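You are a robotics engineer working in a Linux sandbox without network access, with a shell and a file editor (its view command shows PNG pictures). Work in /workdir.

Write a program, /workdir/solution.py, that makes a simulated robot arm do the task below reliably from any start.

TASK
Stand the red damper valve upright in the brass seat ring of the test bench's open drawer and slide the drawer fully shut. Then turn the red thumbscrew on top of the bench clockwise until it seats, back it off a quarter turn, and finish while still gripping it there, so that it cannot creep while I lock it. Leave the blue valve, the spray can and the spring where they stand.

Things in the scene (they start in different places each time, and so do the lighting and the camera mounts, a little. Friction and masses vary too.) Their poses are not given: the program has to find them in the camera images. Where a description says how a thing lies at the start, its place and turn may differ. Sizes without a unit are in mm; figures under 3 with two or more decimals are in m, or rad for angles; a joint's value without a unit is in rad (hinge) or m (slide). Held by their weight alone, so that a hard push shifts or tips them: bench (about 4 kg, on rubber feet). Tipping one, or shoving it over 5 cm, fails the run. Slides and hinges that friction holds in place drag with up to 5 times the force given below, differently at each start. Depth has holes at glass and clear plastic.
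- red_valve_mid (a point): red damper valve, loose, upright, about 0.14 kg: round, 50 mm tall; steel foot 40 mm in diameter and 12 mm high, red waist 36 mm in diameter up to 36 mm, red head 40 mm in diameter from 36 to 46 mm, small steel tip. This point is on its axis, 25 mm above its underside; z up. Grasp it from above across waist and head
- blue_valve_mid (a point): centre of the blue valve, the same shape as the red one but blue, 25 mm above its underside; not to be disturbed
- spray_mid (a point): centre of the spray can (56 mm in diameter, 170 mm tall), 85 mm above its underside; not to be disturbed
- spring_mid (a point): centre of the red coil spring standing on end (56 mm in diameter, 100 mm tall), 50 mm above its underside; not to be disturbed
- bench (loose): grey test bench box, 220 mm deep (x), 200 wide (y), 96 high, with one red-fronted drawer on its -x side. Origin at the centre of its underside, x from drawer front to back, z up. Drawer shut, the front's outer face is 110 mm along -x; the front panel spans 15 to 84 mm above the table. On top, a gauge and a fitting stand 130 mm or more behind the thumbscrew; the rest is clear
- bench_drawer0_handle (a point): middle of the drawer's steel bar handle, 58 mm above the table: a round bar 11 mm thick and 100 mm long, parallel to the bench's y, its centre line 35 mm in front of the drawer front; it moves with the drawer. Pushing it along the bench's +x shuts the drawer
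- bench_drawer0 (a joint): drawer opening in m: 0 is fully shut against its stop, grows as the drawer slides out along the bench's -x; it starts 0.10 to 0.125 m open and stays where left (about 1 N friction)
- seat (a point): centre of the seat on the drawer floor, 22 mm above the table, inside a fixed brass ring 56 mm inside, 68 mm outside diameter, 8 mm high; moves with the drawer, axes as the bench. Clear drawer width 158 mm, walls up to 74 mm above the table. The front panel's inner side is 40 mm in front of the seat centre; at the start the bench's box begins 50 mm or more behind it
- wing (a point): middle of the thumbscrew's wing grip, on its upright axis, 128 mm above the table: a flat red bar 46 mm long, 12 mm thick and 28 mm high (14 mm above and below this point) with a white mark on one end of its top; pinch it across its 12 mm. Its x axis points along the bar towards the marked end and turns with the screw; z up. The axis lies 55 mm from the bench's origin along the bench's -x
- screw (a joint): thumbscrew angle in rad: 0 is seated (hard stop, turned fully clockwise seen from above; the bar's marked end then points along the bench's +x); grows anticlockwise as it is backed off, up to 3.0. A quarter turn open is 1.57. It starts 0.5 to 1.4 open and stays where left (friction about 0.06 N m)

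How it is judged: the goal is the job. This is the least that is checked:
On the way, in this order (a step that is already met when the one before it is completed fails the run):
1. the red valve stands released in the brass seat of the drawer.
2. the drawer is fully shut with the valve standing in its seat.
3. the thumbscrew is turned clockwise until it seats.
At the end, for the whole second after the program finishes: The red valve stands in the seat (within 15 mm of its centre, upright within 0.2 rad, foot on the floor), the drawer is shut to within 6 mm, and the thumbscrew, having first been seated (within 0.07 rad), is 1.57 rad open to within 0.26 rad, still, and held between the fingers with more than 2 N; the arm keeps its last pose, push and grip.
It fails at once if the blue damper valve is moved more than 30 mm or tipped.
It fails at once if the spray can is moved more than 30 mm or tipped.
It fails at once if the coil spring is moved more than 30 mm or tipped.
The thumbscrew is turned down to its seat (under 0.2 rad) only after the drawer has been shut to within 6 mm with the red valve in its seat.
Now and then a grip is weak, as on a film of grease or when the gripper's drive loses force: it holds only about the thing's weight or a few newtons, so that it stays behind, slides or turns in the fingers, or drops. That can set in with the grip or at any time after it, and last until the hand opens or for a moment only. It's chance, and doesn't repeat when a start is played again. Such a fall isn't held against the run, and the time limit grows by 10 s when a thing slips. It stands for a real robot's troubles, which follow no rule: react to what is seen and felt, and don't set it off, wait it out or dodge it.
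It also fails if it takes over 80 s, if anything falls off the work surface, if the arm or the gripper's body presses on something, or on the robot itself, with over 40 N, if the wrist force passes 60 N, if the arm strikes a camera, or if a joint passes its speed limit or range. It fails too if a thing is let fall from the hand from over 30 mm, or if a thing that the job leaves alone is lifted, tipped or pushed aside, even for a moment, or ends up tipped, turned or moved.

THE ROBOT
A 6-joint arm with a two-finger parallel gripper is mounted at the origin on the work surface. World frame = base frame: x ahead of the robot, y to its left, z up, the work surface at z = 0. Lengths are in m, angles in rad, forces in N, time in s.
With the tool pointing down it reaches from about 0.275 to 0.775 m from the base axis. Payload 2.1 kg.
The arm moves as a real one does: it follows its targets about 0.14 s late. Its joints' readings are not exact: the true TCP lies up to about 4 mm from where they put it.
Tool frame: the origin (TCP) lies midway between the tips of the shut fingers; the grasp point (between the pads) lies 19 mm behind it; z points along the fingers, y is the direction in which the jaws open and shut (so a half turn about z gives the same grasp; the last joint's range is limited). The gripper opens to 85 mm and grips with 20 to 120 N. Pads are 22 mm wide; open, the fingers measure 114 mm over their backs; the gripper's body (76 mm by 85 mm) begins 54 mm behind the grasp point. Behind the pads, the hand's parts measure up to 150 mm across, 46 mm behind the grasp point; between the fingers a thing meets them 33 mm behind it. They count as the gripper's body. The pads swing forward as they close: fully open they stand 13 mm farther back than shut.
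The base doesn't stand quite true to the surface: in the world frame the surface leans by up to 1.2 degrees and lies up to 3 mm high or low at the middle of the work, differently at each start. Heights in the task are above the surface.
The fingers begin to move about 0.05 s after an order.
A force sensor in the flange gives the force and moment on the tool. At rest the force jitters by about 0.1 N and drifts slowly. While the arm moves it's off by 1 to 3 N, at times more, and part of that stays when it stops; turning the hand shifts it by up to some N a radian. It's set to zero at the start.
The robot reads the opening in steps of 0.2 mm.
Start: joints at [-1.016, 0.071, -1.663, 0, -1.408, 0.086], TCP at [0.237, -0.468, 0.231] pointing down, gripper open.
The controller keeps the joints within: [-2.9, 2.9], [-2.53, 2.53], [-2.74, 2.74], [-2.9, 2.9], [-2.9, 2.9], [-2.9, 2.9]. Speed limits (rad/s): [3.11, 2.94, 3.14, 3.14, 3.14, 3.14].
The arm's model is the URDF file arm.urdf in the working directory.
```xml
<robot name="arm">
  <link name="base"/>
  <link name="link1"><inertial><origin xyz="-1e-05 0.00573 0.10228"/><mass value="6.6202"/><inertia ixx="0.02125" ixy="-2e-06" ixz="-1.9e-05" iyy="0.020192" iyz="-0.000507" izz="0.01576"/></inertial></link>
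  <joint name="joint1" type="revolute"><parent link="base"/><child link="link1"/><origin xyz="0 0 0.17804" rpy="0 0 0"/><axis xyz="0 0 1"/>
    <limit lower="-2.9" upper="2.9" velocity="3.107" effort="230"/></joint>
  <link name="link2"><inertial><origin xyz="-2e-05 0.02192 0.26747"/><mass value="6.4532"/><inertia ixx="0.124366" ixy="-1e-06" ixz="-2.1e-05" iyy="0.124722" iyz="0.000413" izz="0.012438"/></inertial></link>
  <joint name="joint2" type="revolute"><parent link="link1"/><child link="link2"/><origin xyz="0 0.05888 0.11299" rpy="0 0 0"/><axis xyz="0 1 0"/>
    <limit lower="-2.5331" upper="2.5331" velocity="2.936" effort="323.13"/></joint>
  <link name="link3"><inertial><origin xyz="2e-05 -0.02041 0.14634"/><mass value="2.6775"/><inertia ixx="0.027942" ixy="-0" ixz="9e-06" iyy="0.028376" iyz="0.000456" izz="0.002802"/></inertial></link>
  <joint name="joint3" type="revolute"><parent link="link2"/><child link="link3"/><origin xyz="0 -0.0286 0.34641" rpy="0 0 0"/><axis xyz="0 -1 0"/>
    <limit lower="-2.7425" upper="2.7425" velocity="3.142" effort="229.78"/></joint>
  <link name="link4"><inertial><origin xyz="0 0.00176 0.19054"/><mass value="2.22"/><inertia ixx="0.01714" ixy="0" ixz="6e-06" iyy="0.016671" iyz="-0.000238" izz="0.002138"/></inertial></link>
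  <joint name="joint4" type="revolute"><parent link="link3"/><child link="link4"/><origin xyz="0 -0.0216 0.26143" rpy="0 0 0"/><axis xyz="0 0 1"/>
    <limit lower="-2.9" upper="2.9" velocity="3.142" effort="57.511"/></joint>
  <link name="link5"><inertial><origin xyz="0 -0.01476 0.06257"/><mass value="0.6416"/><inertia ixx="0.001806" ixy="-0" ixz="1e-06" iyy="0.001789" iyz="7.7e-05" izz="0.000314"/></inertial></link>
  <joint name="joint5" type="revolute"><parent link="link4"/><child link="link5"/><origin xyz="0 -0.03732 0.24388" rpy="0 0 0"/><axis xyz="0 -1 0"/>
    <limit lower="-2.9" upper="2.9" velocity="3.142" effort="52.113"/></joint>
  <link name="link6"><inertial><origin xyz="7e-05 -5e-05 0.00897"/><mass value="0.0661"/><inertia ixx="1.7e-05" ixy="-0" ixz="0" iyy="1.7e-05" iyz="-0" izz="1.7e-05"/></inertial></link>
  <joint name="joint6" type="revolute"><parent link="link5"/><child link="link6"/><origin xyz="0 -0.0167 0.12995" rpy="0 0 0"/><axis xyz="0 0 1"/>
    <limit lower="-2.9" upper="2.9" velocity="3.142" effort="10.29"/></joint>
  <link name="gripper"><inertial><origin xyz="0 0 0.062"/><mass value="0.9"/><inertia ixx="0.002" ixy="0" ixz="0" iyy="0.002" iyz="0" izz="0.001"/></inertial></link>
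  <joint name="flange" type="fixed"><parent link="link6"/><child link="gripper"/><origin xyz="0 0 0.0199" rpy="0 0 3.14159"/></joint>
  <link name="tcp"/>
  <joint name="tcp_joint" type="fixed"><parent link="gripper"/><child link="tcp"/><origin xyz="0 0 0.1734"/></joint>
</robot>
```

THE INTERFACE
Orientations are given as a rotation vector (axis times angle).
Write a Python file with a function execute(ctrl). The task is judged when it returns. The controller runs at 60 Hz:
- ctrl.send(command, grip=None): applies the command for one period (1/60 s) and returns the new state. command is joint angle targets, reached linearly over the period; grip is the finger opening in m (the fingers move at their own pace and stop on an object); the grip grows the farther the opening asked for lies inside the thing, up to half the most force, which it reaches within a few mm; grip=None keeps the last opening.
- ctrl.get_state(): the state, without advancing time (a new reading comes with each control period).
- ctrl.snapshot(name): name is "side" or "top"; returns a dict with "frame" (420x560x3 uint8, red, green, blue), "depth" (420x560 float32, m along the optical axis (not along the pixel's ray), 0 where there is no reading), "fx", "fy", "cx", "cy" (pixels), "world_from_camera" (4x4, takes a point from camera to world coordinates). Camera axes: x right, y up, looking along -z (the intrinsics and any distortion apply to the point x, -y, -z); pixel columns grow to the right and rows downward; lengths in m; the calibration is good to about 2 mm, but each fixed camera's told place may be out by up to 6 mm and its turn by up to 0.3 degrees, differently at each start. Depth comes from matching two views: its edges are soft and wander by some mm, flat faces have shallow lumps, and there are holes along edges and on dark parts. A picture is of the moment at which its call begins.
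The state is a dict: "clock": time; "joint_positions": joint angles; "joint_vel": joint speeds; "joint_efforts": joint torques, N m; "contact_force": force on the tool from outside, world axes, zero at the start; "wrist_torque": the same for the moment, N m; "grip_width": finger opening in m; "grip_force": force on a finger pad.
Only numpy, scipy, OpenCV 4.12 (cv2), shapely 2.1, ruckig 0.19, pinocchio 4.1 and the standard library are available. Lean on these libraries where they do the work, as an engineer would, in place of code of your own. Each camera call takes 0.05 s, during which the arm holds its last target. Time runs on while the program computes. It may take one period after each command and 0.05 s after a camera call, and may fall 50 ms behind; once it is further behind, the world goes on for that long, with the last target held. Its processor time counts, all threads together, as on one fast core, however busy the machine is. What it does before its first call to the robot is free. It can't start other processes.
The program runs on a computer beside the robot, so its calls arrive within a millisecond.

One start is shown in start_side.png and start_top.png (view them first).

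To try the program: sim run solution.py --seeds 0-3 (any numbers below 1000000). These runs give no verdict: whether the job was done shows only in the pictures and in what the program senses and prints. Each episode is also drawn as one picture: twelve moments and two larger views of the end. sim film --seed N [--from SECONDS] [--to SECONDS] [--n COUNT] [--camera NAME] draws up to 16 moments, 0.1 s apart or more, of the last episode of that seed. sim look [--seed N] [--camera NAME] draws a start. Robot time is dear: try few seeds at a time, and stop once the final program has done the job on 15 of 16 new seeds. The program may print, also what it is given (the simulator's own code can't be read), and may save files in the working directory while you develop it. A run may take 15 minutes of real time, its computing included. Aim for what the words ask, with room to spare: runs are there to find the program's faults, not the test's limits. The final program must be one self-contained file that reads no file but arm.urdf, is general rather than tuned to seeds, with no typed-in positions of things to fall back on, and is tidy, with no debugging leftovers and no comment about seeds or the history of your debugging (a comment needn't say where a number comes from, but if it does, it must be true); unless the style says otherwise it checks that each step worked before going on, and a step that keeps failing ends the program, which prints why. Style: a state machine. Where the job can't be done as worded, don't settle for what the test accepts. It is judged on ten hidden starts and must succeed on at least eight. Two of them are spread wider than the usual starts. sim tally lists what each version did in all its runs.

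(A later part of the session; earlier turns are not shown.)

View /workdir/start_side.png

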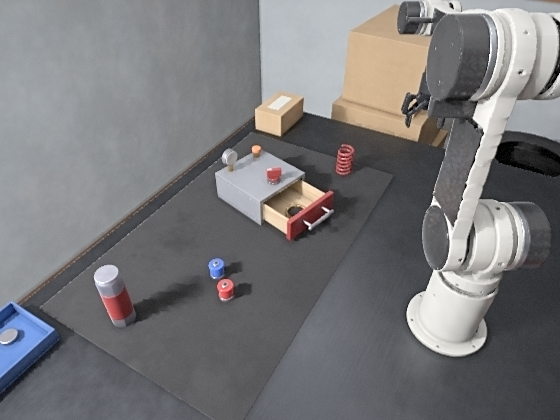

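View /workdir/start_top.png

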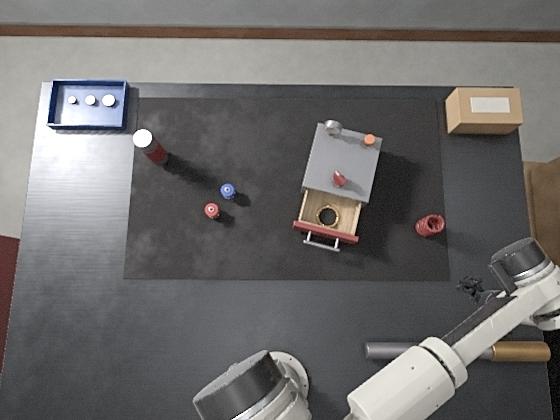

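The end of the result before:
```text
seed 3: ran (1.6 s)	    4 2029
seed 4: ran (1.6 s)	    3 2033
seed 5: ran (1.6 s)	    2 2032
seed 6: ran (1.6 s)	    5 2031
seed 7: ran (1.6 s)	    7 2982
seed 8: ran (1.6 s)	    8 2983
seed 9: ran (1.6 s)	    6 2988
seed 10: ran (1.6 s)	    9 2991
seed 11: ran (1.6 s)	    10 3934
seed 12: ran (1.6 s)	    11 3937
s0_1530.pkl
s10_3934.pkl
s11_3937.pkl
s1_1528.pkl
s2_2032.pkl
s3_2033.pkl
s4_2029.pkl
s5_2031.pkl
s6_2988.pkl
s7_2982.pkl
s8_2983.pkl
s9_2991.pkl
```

```bash
cd /workdir/data; for p in 1:1528 2:1530 3:2029 4:2033 5:2032 6:2031 7:2982 8:2983 9:2988 10:2991 11:3934 12:3937; do mv s*_${p#*:}.pkl seed${p%:*}.pkl; done; cd ..; cat > dev/v.py <<'E'
import pickle,numpy as np,cv2
def cloud(s):
    d=s['depth'];v,u=np.mgrid[:420,:560]
    P=np.stack([(u-s['cx'])/s['fx']*d,-(v-s['cy'])/s['fy']*d,-d],-1)
    T=s['world_from_camera'];return P@T[:3,:3].T+T[:3,3]
rows=[]
for seed in (1,4):
  d=pickle.load(open(f'data/seed{seed}.pkl','rb'))
  for n,(y0,x0) in (('top',(110,220)),('side',(120,200))):
    s=d[n][0];P=cloud(s)
    z=cv2.applyColorMap(np.clip((P[...,2]+.01)/.16*255,0,255).astype(np.uint8),cv2.COLORMAP_TURBO);z[s['depth']==0]=0
    dd=d[n][1]['depth']-s['depth'];ok=(s['depth']>0)&(d[n][1]['depth']>0)
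    print(np.std(dd[ok]),np.median(abs(dd[ok])),np.std(d[n][1]['frame'].astype(float)-s['frame']))
    c=lambda a:cv2.resize(a[y0:y0+150,x0:x0+170],None,fx=5,fy=5,interpolation=cv2.INTER_NEAREST)
    rows.append(np.hstack([c(s['frame'][...,::-1]),c(z)]))
cv2.imwrite('pics/a.png',np.vstack(rows[:2]));cv2.imwrite('pics/b.png',np.vstack(rows[2:]))
E
python3 dev/v.py
```

View /workdir/pics/a.png

View /workdir/pics/b.png

```text
0.00690271 0.0030372143 3.5055830998252286
0.007861466 0.0029468834 3.836669550082364
0.0067379028 0.0031048656 3.579618180153077
0.009088174 0.0030560493 2.359975681064326
```

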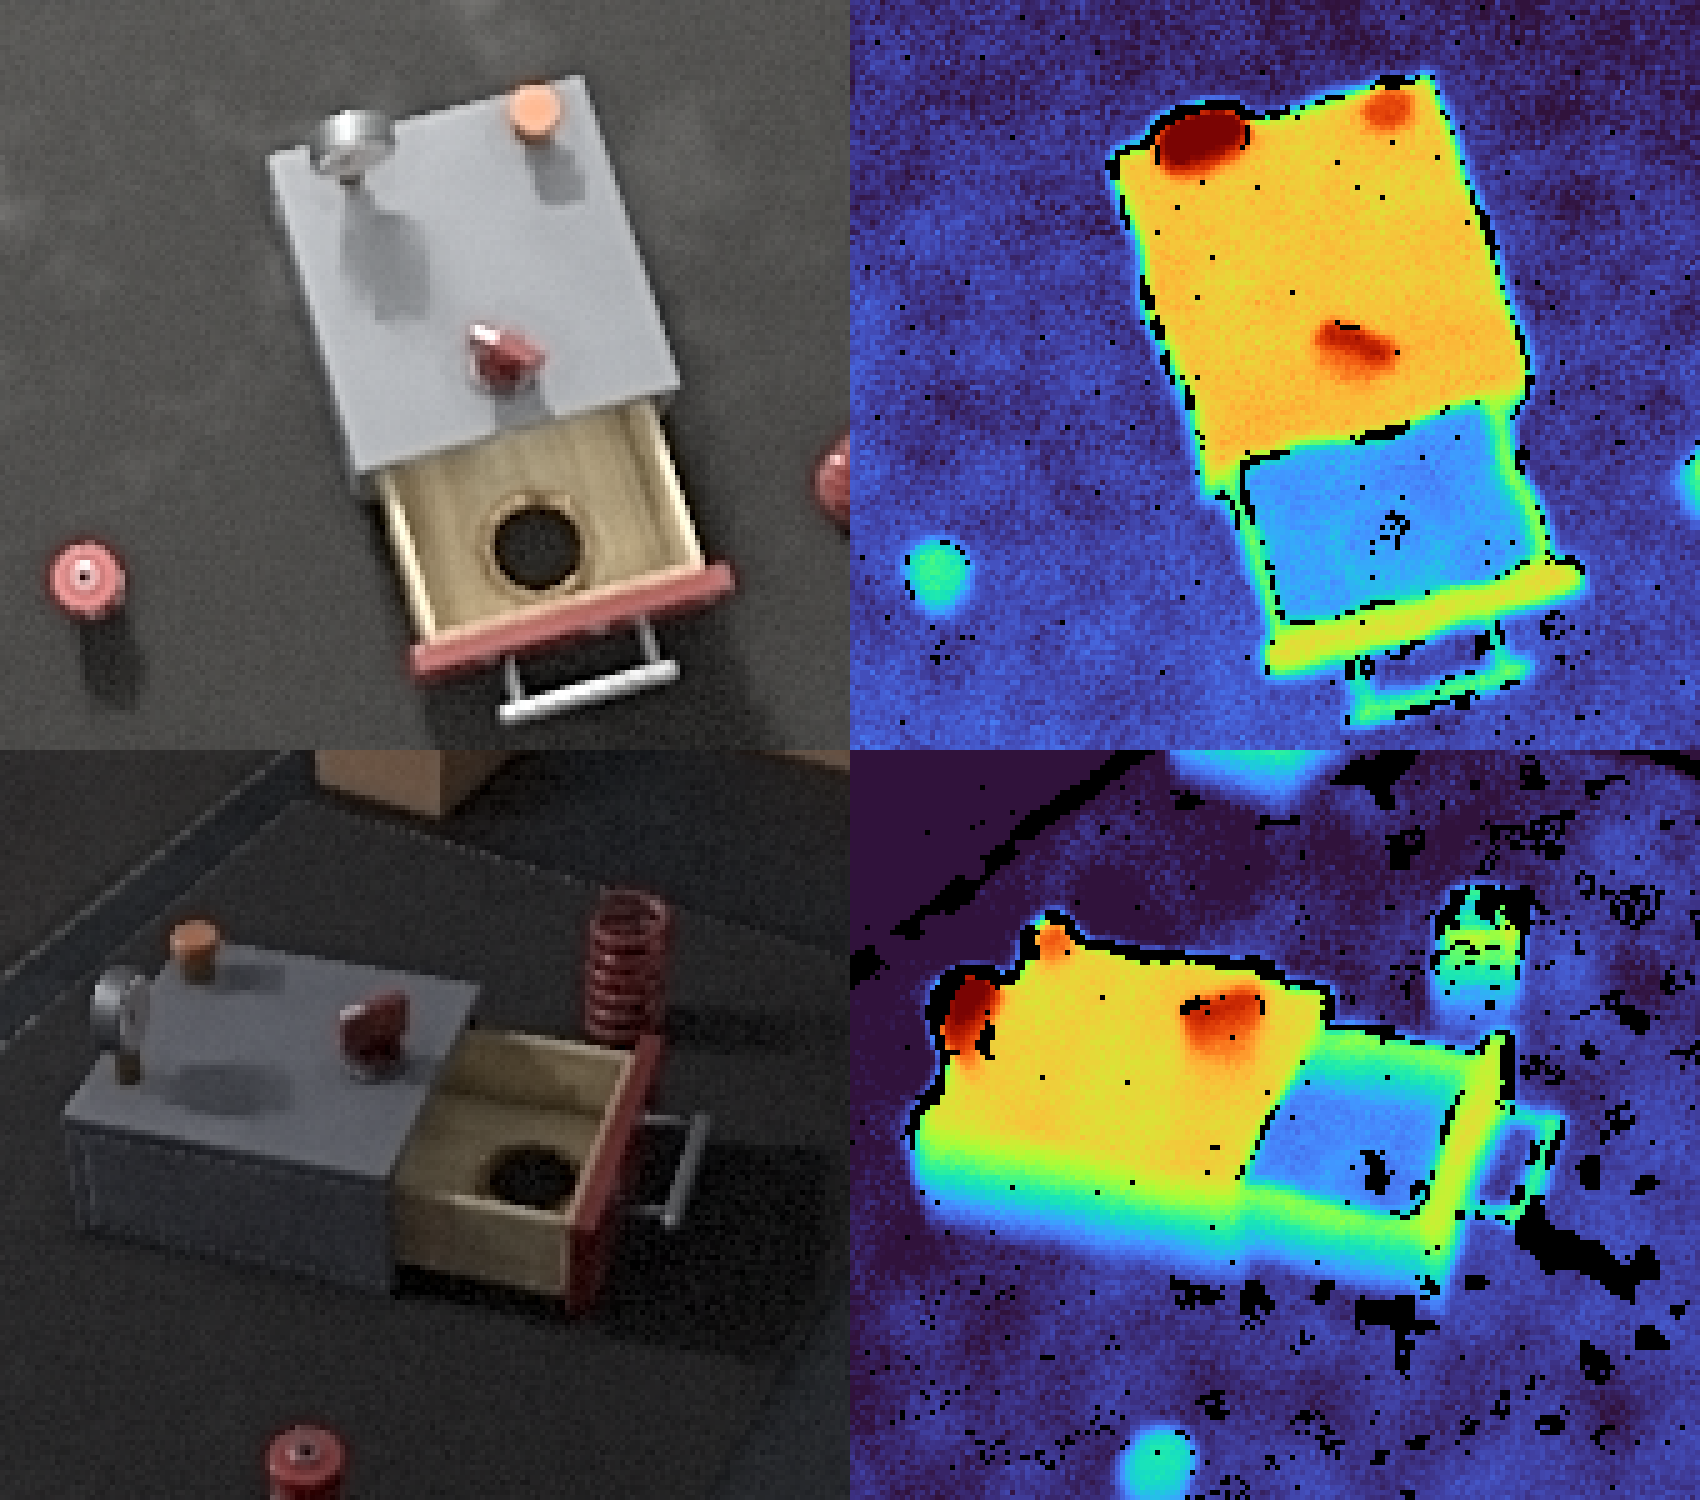

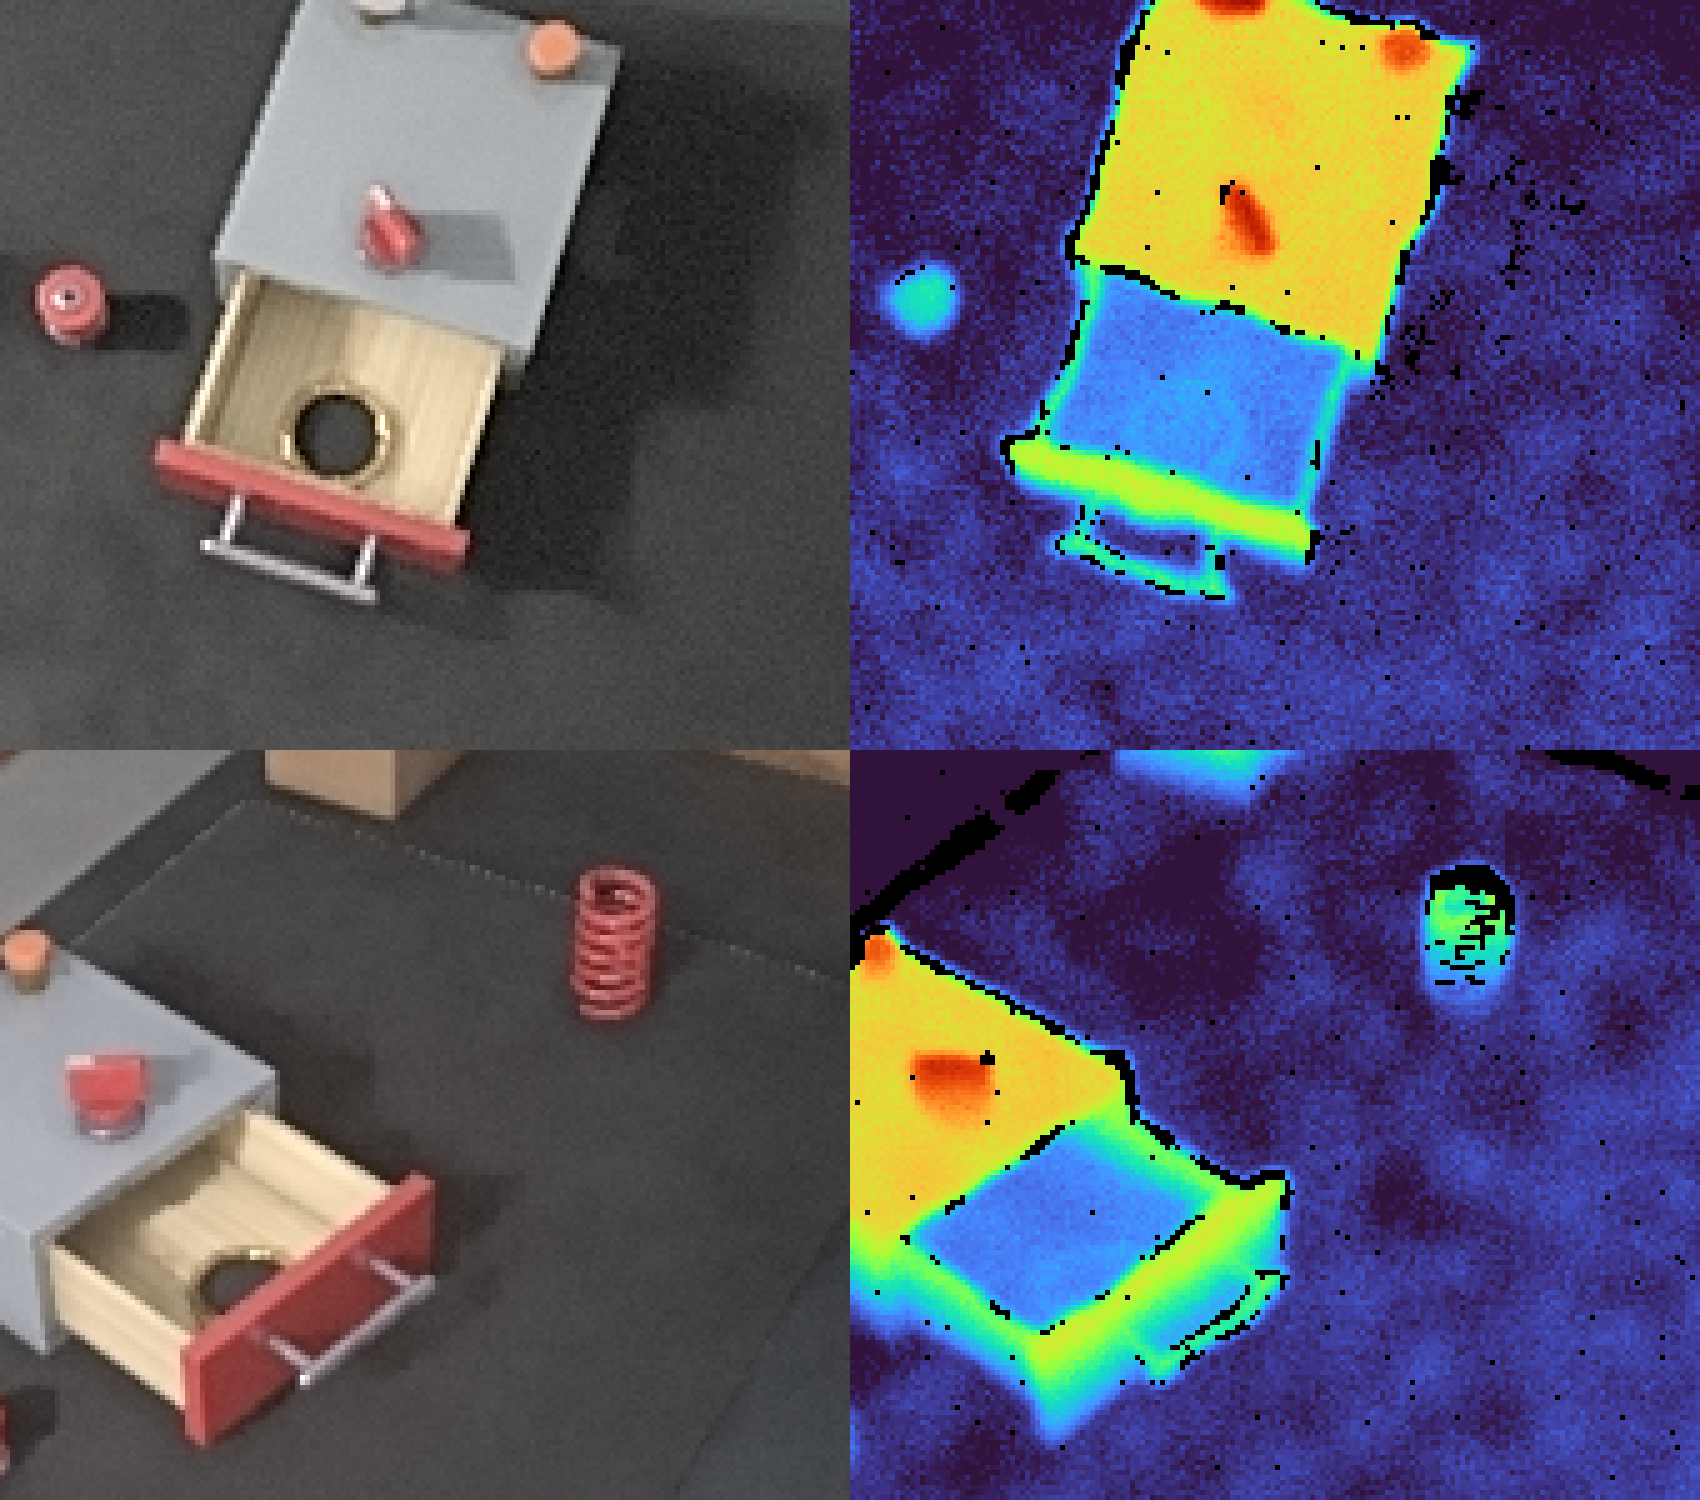

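```bash
cd /workdir; cat > dev/p0.py <<'E'
import pickle,numpy as np,cv2
class View:
    def __init__(s,shots):
        a=shots[0];s.rgb=np.mean([x['frame'] for x in shots],0).astype(np.float32)
        D=np.array([x['depth'] for x in shots]);n=(D>0).sum(0);d=D.sum(0)/np.maximum(n,1)
        s.K=(a['fx'],a['fy'],a['cx'],a['cy']);s.T=a['world_from_camera']
        v,u=np.mgrid[:420,:560]
        P=np.stack([(u-a['cx'])/a['fx']*d,-(v-a['cy'])/a['fy']*d,-d],-1)@s.T[:3,:3].T+s.T[:3,3]
        r=np.hypot(P[...,0],P[...,1]);m=(n>0)&(r>.28)&(r<.8)&(P[...,0]>.25)&(abs(P[...,2])<.03)
        Q=P[m];A=np.c_[Q[:,:2],np.ones(len(Q))];k=np.ones(len(Q),bool)
        for t in(.012,.008,.005,.005):
            c=np.linalg.lstsq(A[k],Q[k,2],rcond=None)[0];k=abs(A@c-Q[:,2])<t
        s.c=c;N=np.array([-c[0],-c[1],1]);N/=np.linalg.norm(N)
        X=np.cross([0,1,0],N);X/=np.linalg.norm(X);W=np.eye(4);W[:3,:3]=np.c_[X,np.cross(N,X),N];W[2,3]=c[2]
        s.W=W;s.P=(P-W[:3,3])@W[:3,:3];s.ok=n>0;s.C=np.linalg.inv(s.T)@W
    def proj(s,p):
        q=p@s.C[:3,:3].T+s.C[:3,3];fx,fy,cx,cy=s.K
        return (cx+fx*q[...,0]/-q[...,2]).astype(np.float32),(cy-fy*q[...,1]/-q[...,2]).astype(np.float32)
    def ortho(s,o,yaw,h,xs,ys):
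        X,Y=np.meshgrid(xs,ys,indexing='ij');c,n=np.cos(yaw),np.sin(yaw)
        p=np.stack([o[0]+c*X-n*Y,o[1]+n*X+c*Y,0*X+h],-1);u,v=s.proj(p)
        return cv2.remap(s.rgb,u,v,cv2.INTER_CUBIC)
if __name__=='__main__':
  ims=[];ws=[]
  for seed in range(1,13):
    d=pickle.load(open(f'data/seed{seed}.pkl','rb'));out=[]
    for n in('top','side'):
        V=View(d[n]);h=V.P[...,2]
        m=(V.ok&(abs(h-.096)<.007)&(V.P[...,0]>.25)&(V.P[...,0]<.85)&(abs(V.P[...,1])<.45)).astype(np.uint8)
        m=cv2.morphologyEx(m,cv2.MORPH_OPEN,np.ones((5,5)))
        k,L,st,_=cv2.connectedComponentsWithStats(m);b=L==1+np.argmax(st[1:,4])
        (x,y),(a,bb),an=cv2.minAreaRect(V.P[b][:,:2].astype(np.float32));yaw=(np.radians(an)+np.pi/4)%(np.pi/2)-np.pi/4
        print(seed,n,np.round([*np.degrees(V.c[:2]),1e3*(V.c@[.5,0,1]),x*1e3,y*1e3,a*1e3,bb*1e3,yaw,np.median(h[b])*1e3],2))
        if seed in(1,4):
          for hh in(.096,.084,.022):
            im=V.ortho((x,y),yaw,hh,np.arange(.15,-.3,-.0005),np.arange(.14,-.14,-.0005)).clip(0,255).astype(np.uint8)[...,::-1].copy()
            im[::100,::4]=(0,255,0);im[::4,80::100]=(0,255,0);out.append(im)
        ws.append(V.ortho((x-.055*np.cos(yaw),y-.055*np.sin(yaw)),yaw,.142,np.arange(.05,-.05,-.0004)[:250],np.arange(.05,-.05,-.0004)[:250]).clip(0,255).astype(np.uint8)[...,::-1])
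    if out:cv2.imwrite(f'pics/o{seed}.png',np.vstack([np.hstack(out[:3]),np.hstack(out[3:])]))
  cv2.imwrite('pics/w.png',np.vstack([np.hstack(ws[i:i+6]) for i in range(0,24,6)]))
E
python3 -c "
import numpy as np;np.set_printoptions(suppress=True,linewidth=200);exec(open('dev/p0.py').read())"
```

View /workdir/pics/o4.png

View /workdir/pics/w.png

```text
1 top [  -0.99    0.25    1.45  648.93 -115.73  200.42  196.83    0.24   95.25]
1 side [  -0.92   -0.16   -3.28  653.19 -129.95  199.64  202.59    0.2    94.84]
2 top [   0.41    0.8     9.86  680.98 -128.79  189.4   198.49   -0.18   95.28]
2 side [   0.53    0.92   -0.7   689.5  -119.79  203.46  206.49   -0.21   96.14]
3 top [   1.19    0.12   -2.39  688.19 -153.67  201.68  193.02    0.04   95.01]
3 side [   1.27    0.02    0.67  687.86 -145.78  202.59  207.13    0.04   95.64]
4 top [ -0.77  -0.24  -3.52 741.03 -59.8  200.   200.09  -0.24  95.24]
4 side [ -0.76  -0.07  -3.91 747.32 -57.73 200.75 210.42  -0.21  95.58]
5 top [   0.05    1.     -5.11  724.27 -125.8   189.95  204.     -0.13   95.98]
5 side [   0.1     1.11   -5.1   731.44 -128.85  207.8   210.06   -0.11   95.77]
6 top [ -0.72  -0.05  -1.61 712.68 -33.55 193.09 206.    -0.05  96.3 ]
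6 side [ -0.57   0.13   7.7  710.21 -30.15 203.13 201.71  -0.07  95.4 ]
7 top [   0.7     0.86    4.72  671.05 -155.05  191.68  200.68   -0.13   95.82]
7 side [   0.57    0.92    0.89  676.11 -154.38  209.51  212.09   -0.14   96.35]
8 top [  -0.41   -0.11    4.69  679.27 -121.84  199.52  194.62    0.15   95.31]
8 side [  -0.49   -0.29    3.17  672.11 -122.14  209.29  200.24    0.18   95.14]
9 top [  -0.71   -0.46    2.36  715.43 -107.16  200.46  193.41    0.12   95.42]
9 side [ -0.88  -0.15 -10.25 713.19 -99.52 199.85 202.48   0.17  95.89]
10 top [  -0.78    0.62    2.78  663.12 -209.96  193.31  197.88   -0.17   95.78]
10 side [  -0.84    0.61   -0.11  662.56 -199.23  200.6   202.33   -0.15   95.89]
11 top [   0.35   -0.44   -8.55  700.65 -156.55  192.56  204.38   -0.24   96.29]
11 side [   0.41   -0.3    -3.32  712.61 -158.88  203.8   202.65   -0.26   96.43]
12 top [  0.97  -0.37   1.52 728.49 -13.84 195.84 202.4   -0.15  95.64]
12 side [  0.83  -0.64   5.07 729.27  -7.23 201.76 204.6   -0.14  94.5 ]
```

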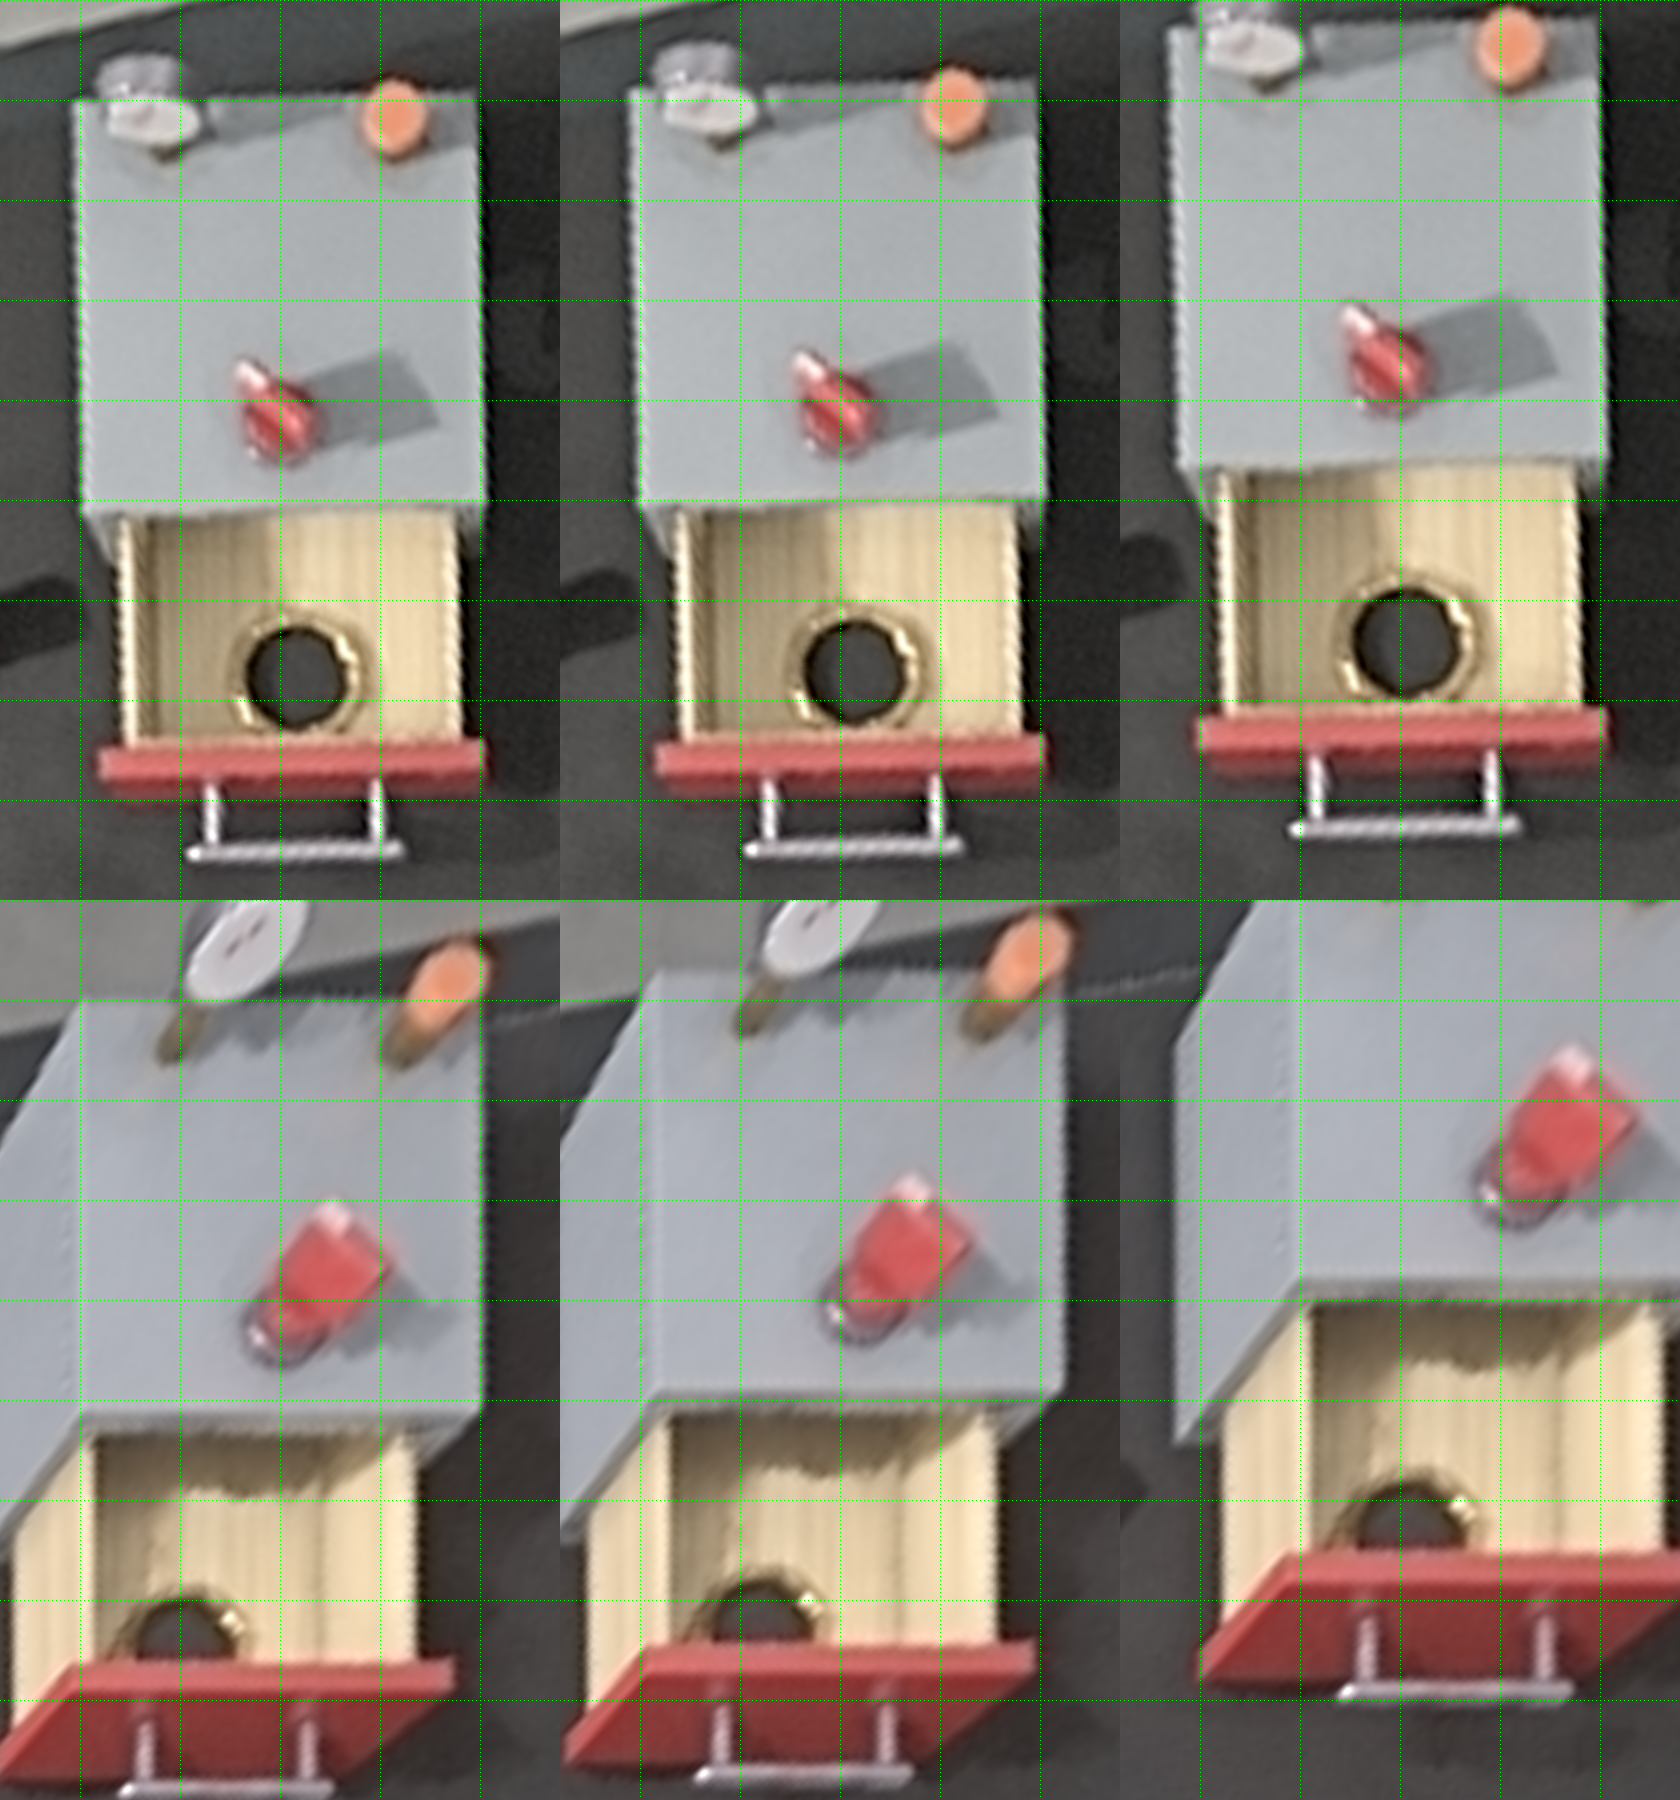

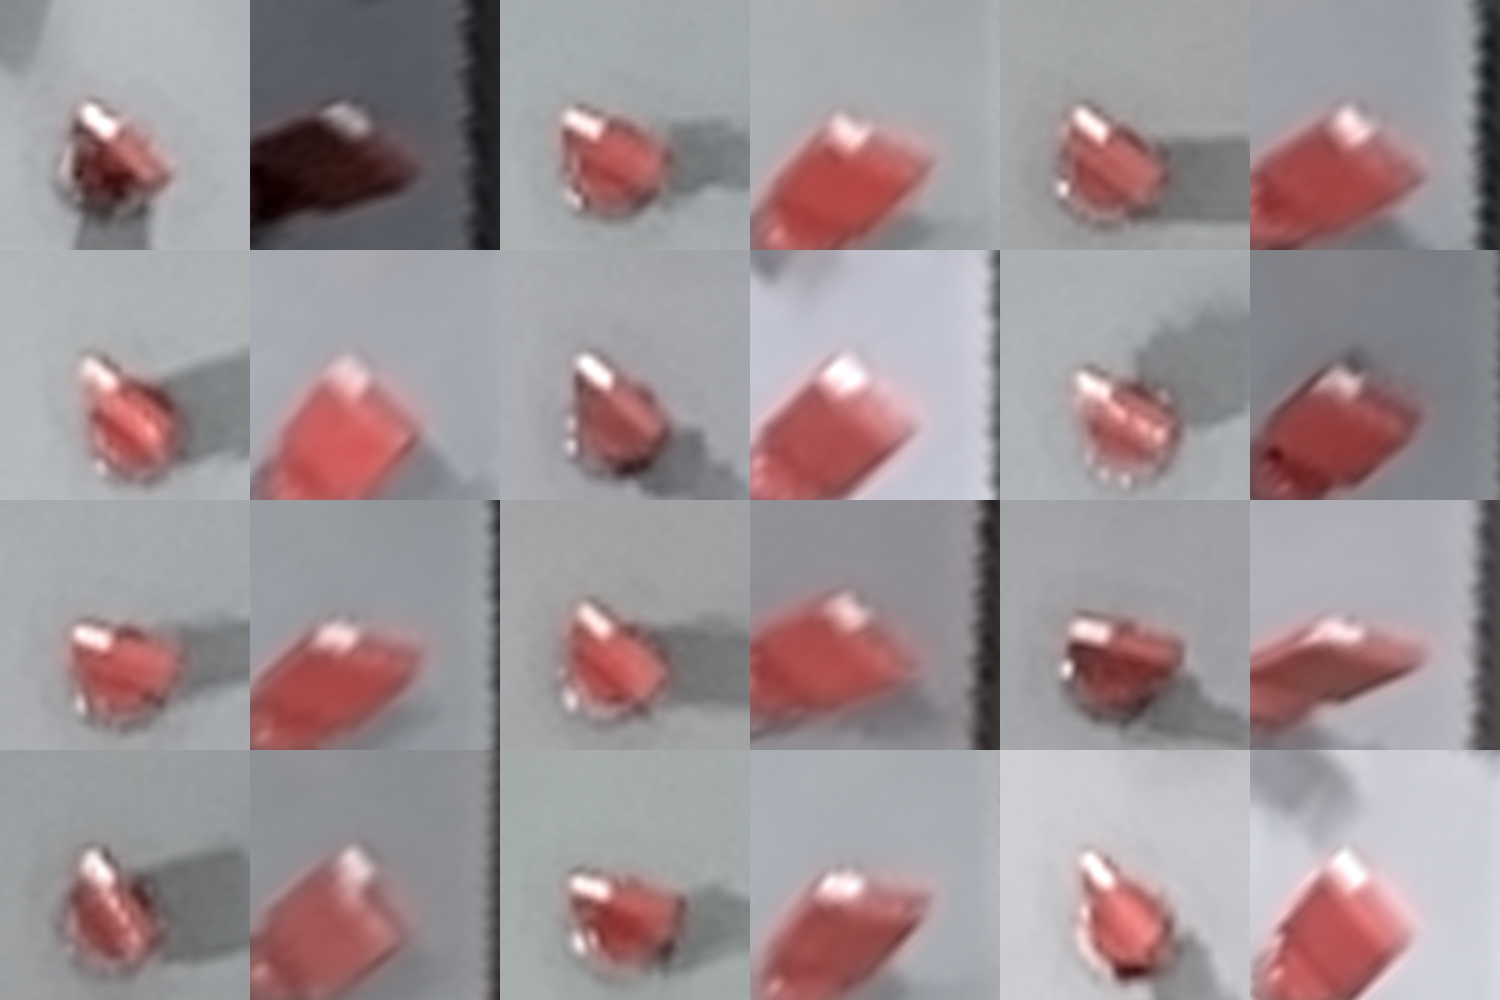

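```bash
cd /workdir; cat > dev/head.py <<'E'
"""Seat the red valve in the bench's drawer, shut the drawer and set the thumbscrew.

The top camera measures the scene in a frame that lies on the table.  Three
light touches on the bench tie that frame to the arm.  A state machine (Job)
then does the work and checks each step by feel or by sight.
Lengths are in m, angles in rad, forces in N.
"""
from dataclasses import dataclass
from enum import Enum, auto

import cv2
import numpy as np
import pinocchio as pin
import shapely
from ruckig import InputParameter, Ruckig, Trajectory
from scipy import ndimage
from scipy.spatial import cKDTree

DT = 1 / 60
UP = np.array([0.0, 0.0, 1.0])

# Bench, in its own frame with the drawer shut.
BOX_FRONT, BOX_BACK, BOX_HALF_WIDTH, BOX_TOP = -0.094, 0.110, 0.100, 0.096
PANEL_FRONT, PANEL_TOP = -0.110, 0.084
DRAWER_HALF_WIDTH, WALL_TOP = 0.079, 0.074
SEAT_X, SEAT_HEIGHT = BOX_FRONT + 0.040, 0.022
HANDLE_FRONT, HANDLE_HEIGHT = PANEL_FRONT - 0.035 - 0.0055, 0.058
WING_X, WING_TOP, WING_THICKNESS = -0.055, 0.142, 0.012

# Valve.
VALVE_RADIUS, VALVE_HEAD_TOP = 0.020, 0.046


class StepFailed(Exception):
    """A step did not have its intended result."""


def rot_z(angle):
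    return pin.rpy.rpyToMatrix(0.0, 0.0, float(angle))


def wrap(angle, period=2 * np.pi):
    """The equivalent of angle that is nearest to zero."""
    return (angle + period / 2) % period - period / 2


# --------------------------------------------------------------------- vision

@dataclass
class Bench:
    """Pose of the bench in the table frame, and its drawer's opening."""
    origin: np.ndarray
    yaw: float
    opening: float = 0.0

    def point(self, x, y, z):
        return self.origin + np.stack(np.broadcast_arrays(x, y, z), -1) @ rot_z(self.yaw).T

    def local(self, points):
        return (points - self.origin) @ rot_z(self.yaw)

    def axis(self, index):
        return rot_z(self.yaw)[:, index]

    @property
    def seat(self):
        return self.point(SEAT_X - self.opening, 0.0, SEAT_HEIGHT)


def brightness(rgb):
    return rgb.mean(-1)


def redness(rgb):
    return (rgb[..., 0] - rgb[..., 1]) / (rgb[..., 0] + rgb[..., 1] + 20)


def warmth(rgb):
    return (rgb[..., 0] - rgb[..., 2]) / (rgb[..., 0] + rgb[..., 2] + 20)


def in_work_area(points):
    reach = np.hypot(points[..., 0], points[..., 1])
    return (points[..., 0] > 0.15) & (reach > 0.22) & (reach < 0.95)


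def fit_table(points):
    """World pose of the table frame: z is the height above the surface."""
    points = points[in_work_area(points) & (np.abs(points[:, 2]) < 0.03)][::3]
    if len(points) < 1000:
        raise StepFailed("the table is not in view")
    terms = np.c_[points[:, :2], np.ones(len(points))]
    inliers = np.ones(len(points), bool)
    for tolerance in (0.012, 0.008, 0.005, 0.005):
        plane = np.linalg.lstsq(terms[inliers], points[inliers, 2], rcond=None)[0]
        inliers = np.abs(terms @ plane - points[:, 2]) < tolerance
    lean = pin.Quaternion.FromTwoVectors(UP, np.array([-plane[0], -plane[1], 1.0]))
    return pin.SE3(lean.matrix(), plane[2] * UP)


class View:
    """Averaged pictures of one camera, with a table-frame point for each pixel."""

    def __init__(self, shots, table=None):
        shot = shots[0]
        self.lens = fx, fy, cx, cy = [shot[key] for key in ("fx", "fy", "cx", "cy")]
        self.rgb = np.mean([s["frame"] for s in shots], axis=0, dtype=np.float32)
        depths = np.array([s["depth"] for s in shots])
        readings = (depths > 0).sum(0)
        depth = depths.sum(0) / np.maximum(readings, 1)
        rows, cols = np.indices(depth.shape)
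        local = np.stack([(cols - cx) / fx * depth, (cy - rows) / fy * depth, -depth], -1)
        mount = np.asarray(shot["world_from_camera"])
        world = local @ mount[:3, :3].T + mount[:3, 3]
        self.table = fit_table(world[readings > 0]) if table is None else table
        self.camera = self.table.inverse() * pin.SE3(mount)
        self.points = (world - self.table.translation) @ self.table.rotation
        self.valid = (readings > 0) & in_work_area(self.points)
        self.height = self.points[..., 2]

    def colour_at(self, grid):
        """The colours seen towards a 2-D grid of table-frame points."""
        fx, fy, cx, cy = self.lens
        x, y, z = np.moveaxis((grid - self.camera.translation) @ self.camera.rotation, -1, 0)
        cols, rows = np.float32(cx - fx * x / z), np.float32(cy + fy * y / z)
        return cv2.remap(self.rgb, cols, rows, cv2.INTER_LINEAR)

    def edge(self, start, end, normal, feature, reach):
        """How far along normal from the line start-end the feature rises fastest."""
        offsets = np.arange(-reach, reach, 0.00025)
        grid = np.linspace(start, end, 40)[:, None] + offsets[:, None] * normal
        profile = feature(self.colour_at(grid)).mean(0)
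        return offsets[np.argmax(ndimage.gaussian_filter1d(profile, 6, order=1))]


def rough_bench(view):
    """The bench from depth: the largest flat patch at the height of its top."""
    top = ndimage.binary_opening(view.valid & (np.abs(view.height - BOX_TOP) < 0.007), np.ones((5, 5)))
    labels, count = ndimage.label(top)
    if not count:
        raise StepFailed("the bench is not in view")
    patch = view.points[labels == 1 + np.argmax(np.bincount(labels[top])[1:])]
    centre, size, degrees = cv2.minAreaRect(np.float32(patch[:, :2]))
    if min(size) < 0.17 or max(size) > 0.24:
        raise StepFailed("nothing in view has the size of the bench")
    red = view.points[view.valid & (redness(view.rgb) > 0.15) & (np.abs(view.height - PANEL_TOP) < 0.012)]

    def red_in_front(bench):
        x, y, _ = bench.local(red).T
        return np.sum((x < BOX_FRONT + 0.01) & (x > -0.26) & (np.abs(y) < BOX_HALF_WIDTH))

    middle = np.array([(BOX_FRONT + BOX_BACK) / 2, 0.0, 0.0])
    yaws = wrap(np.radians(degrees) + np.arange(4) * np.pi / 2)
    return max((Bench(np.append(centre, 0.0) - rot_z(yaw) @ middle, yaw) for yaw in yaws), key=red_in_front)


def find_bench(view):
    """The bench's pose and opening, refined on colour edges of known height."""
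    bench = rough_bench(view)
    side = -np.sign(bench.local(view.camera.translation)[1])   # this edge of the top is a silhouette
    for reach in (0.016, 0.008, 0.006):
        ahead, inward = bench.axis(0), -side * bench.axis(1)
        front_half, back_half = (
            -side * view.edge(bench.point(x, side * BOX_HALF_WIDTH, BOX_TOP),
                              bench.point(x + 0.07, side * BOX_HALF_WIDTH, BOX_TOP), inward, brightness, reach)
            for x in (-0.085, 0.015))
        dx = -view.edge(bench.point(BOX_FRONT, -0.065, PANEL_TOP), bench.point(BOX_FRONT, 0.065, PANEL_TOP),
                        -ahead, warmth, reach)
        bench = Bench(bench.point(dx, (front_half + back_half) / 2, 0.0), bench.yaw + (back_half - front_half) / 0.1)
    halfway = 0.065
    bench.opening = halfway + np.median([
        view.edge(bench.point(BOX_FRONT - halfway, y - 0.012, PANEL_TOP),
                  bench.point(BOX_FRONT - halfway, y + 0.012, PANEL_TOP), -bench.axis(0), redness, halfway + 0.015)
        for y in np.linspace(-0.06, 0.06, 5)])
    return bench


def find_screw_angle(view, bench):
    """How far the thumbscrew is open, from the long axis of the wing's top."""
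    local = bench.local(view.points[view.valid]) - [WING_X, 0.0, 0.0]
    wing = local[(np.hypot(local[:, 0], local[:, 1]) < 0.035) & (local[:, 2] > WING_TOP - 0.018)]
    if len(wing) < 15:
        raise StepFailed("the thumbscrew is not in view")
    spread = np.cov(wing[:, :2].T, aweights=wing[:, 2] - (WING_TOP - 0.018))
    along = np.linalg.eigh(spread)[1][:, 1]
    return 1.2 + wrap(np.arctan2(along[1], along[0]) - 1.2, np.pi)


@dataclass
class Valve:
    """The red valve; base is the point under its middle on what it rests on."""
    base: np.ndarray
    upright: bool


def match_valve_head(view, near):
    """Centre and contrast of the best match near a point to a red ring round a steel tip."""
    steps = np.arange(-40, 41) * 0.001
    grid = near + np.stack([*np.meshgrid(steps, steps, indexing="ij"), np.zeros((81, 81))], -1)
    radius = np.hypot(*np.mgrid[-25:26, -25:26]) * 0.001
    tip, ring, outside = (np.float32((radius >= a) & (radius < b)) for a, b in ((0, 0.007), (0.011, 0.018), (0.022, 0.025)))
    image = redness(view.colour_at(grid))
    at_tip, on_ring, round_it = (cv2.matchTemplate(image, zone / zone.sum(), cv2.TM_CCORR) for zone in (tip, ring, outside))
    best = np.unravel_index(np.argmax(on_ring - 0.7 * at_tip - 0.3 * round_it), on_ring.shape)
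    return grid[best[0] + 25, best[1] + 25], (on_ring[best] - at_tip[best]) / max(on_ring[best], 0.05)


def find_valve(view, bench):
    """The red valve: a small, low, red blob on the table or in the drawer."""
    x, y, _ = np.moveaxis(bench.local(view.points), -1, 0)
    panel = BOX_FRONT - bench.opening
    on_bench = (x > panel - 0.022) & (x < BOX_BACK) & (np.abs(y) < BOX_HALF_WIDTH + 0.004)
    in_drawer = (x > panel + 0.005) & (x < BOX_FRONT) & (np.abs(y) < DRAWER_HALF_WIDTH)
    floor = np.where(in_drawer, SEAT_HEIGHT, 0.0)
    rise = view.height - floor
    tall = cKDTree(view.points[view.valid & ~on_bench & (rise > 0.07)][:, :2])
    labels, count = ndimage.label(view.valid & (in_drawer | ~on_bench) & (rise > 0.015) & (redness(view.rgb) > 0.16),
                                  np.ones((3, 3)))
    candidates = []
    for label in np.flatnonzero(np.bincount(labels.ravel())[1:] >= 30) + 1:
        blob = labels == label
        middle = view.points[blob].mean(0)
        length = max(cv2.minAreaRect(np.float32(view.points[blob][:, :2]))[1])
        if 0.03 < np.percentile(rise[blob], 90) < 0.062 and length < 0.065 and tall.query(middle[:2])[0] > 0.03:
            candidates.append((blob.sum(), np.append(middle[:2], np.median(floor[blob]))))
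    if not candidates:
        raise StepFailed("the red valve is not in view")
    base = max(candidates, key=lambda candidate: candidate[0])[1]
    head, contrast = match_valve_head(view, base + VALVE_HEAD_TOP * UP)
    print('contrast', contrast, len(candidates), (head-base)*1e3)
    return Valve(head - VALVE_HEAD_TOP * UP, contrast > 0.3)
E
cat > dev/t1.py <<'E'
import sys,pickle,time;sys.path.insert(0,'dev')
from head import *
np.set_printoptions(suppress=True,precision=1,linewidth=200)
ims=[]
for seed in range(1,13):
    d=pickle.load(open(f'data/seed{seed}.pkl','rb'));t=time.process_time()
    V=View(d['top']);r=rough_bench(V);b=find_bench(V);a=find_screw_angle(V,b);v=find_valve(V,b)
    print(seed,b.origin*1e3,(b.origin-r.origin)*1e3,'%.3f %.3f open %.1f screw %.2f'%(b.yaw,b.yaw-r.yaw,b.opening*1e3,a),v.base*1e3,'t %.2f'%(time.process_time()-t))
    s=np.arange(90,-90,-1)*.0005;X,Y=np.meshgrid(s,s,indexing='ij');o=[]
    for c,rad in((b.seat+.004*UP,56),(b.point(WING_X,0,WING_TOP),46),(v.base+.046*UP,40)):
        im=V.colour_at(c+b.point(X,Y,0)-b.origin).astype(np.uint8)[...,::-1].copy();cv2.circle(im,(90,90),rad,(0,255,0));cv2.circle(im,(90,90),1,(0,255,0))
        if rad==46:cv2.line(im,(90,90),(int(90-80*np.sin(a)),int(90-80*np.cos(a))),(255,0,0))
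        o.append(im)
    ims.append(np.hstack(o))
cv2.imwrite('pics/a.png',np.vstack([np.hstack(ims[i:i+3]) for i in range(0,12,3)]))
E
python3 dev/t1.py
```

View /workdir/pics/a.png

```text
contrast 0.4929948 1 [ 1.  3. 46.]
1 [ 642.  -118.7    0. ] [ 0.3 -0.3  0. ] 0.225 -0.013 open 110.8 screw 0.88 [483.6 125.5   0. ] t 0.19
contrast 0.41090015 1 [ 0.  6. 46.]
2 [ 677.8 -125.8    0. ] [4.5 1.2 0. ] -0.204 -0.015 open 118.3 screw 1.02 [507.4  96.3   0. ] t 0.14
contrast 0.6139528 1 [ 2.  9. 46.]
3 [ 680.1 -151.8    0. ] [-0.1  2.1  0. ] 0.040 0.003 open 105.5 screw 1.00 [370.4 371.7   0. ] t 0.15
contrast 0.38080654 1 [-2.  5. 46.]
4 [732.8 -56.3   0. ] [-1.2  1.2  0. ] -0.211 0.028 open 117.8 screw 0.80 [642.  157.5   0. ] t 0.24
contrast 0.5817912 1 [ 5. 10. 46.]
5 [ 716.9 -123.4    0. ] [0.5 1.6 0. ] -0.110 0.018 open 119.3 screw 1.00 [583.2 279.9   0. ] t 0.24
contrast 0.47686014 1 [-4.  4. 46.]
6 [699.9 -32.3   0. ] [-4.7  1.1  0. ] -0.060 -0.008 open 121.3 screw 1.07 [418.5 353.9   0. ] t 0.13
contrast 0.4602483 1 [ 0.  5. 46.]
7 [ 664.4 -154.8    0. ] [ 1.1 -0.9  0. ] -0.134 0.000 open 111.0 screw 1.33 [498.5 317.9   0. ] t 0.14
contrast 0.68947685 1 [-4.  4. 46.]
8 [ 672.3 -122.2    0. ] [0.9 0.8 0. ] 0.142 -0.008 open 124.0 screw 0.81 [436.1 340.5   0. ] t 0.17
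contrast 0.79763407 1 [ 9. 14. 46.]
9 [ 710.3 -107.1    0. ] [2.4 1.4 0. ] 0.138 0.023 open 121.0 screw 1.38 [516.1 412.9   0. ] t 0.22
contrast 0.43085262 1 [-4.  3. 46.]
10 [ 654.8 -207.9    0. ] [-1.6  1.   0. ] -0.177 -0.010 open 115.3 screw 0.56 [563.7 278.1   0. ] t 0.14
contrast 0.7181196 1 [ 1.  8. 46.]
11 [ 692.5 -155.2    0. ] [-0.4 -0.8  0. ] -0.234 -0.003 open 107.3 screw 1.31 [507.3 281.4   0. ] t 0.14
contrast 0.7515197 1 [ 4.  5. 46.]
12 [719.7 -11.1   0. ] [-0.8  1.6  0. ] -0.161 -0.015 open 111.5 screw 0.57 [524.9 303.7   0. ] t 0.13
```

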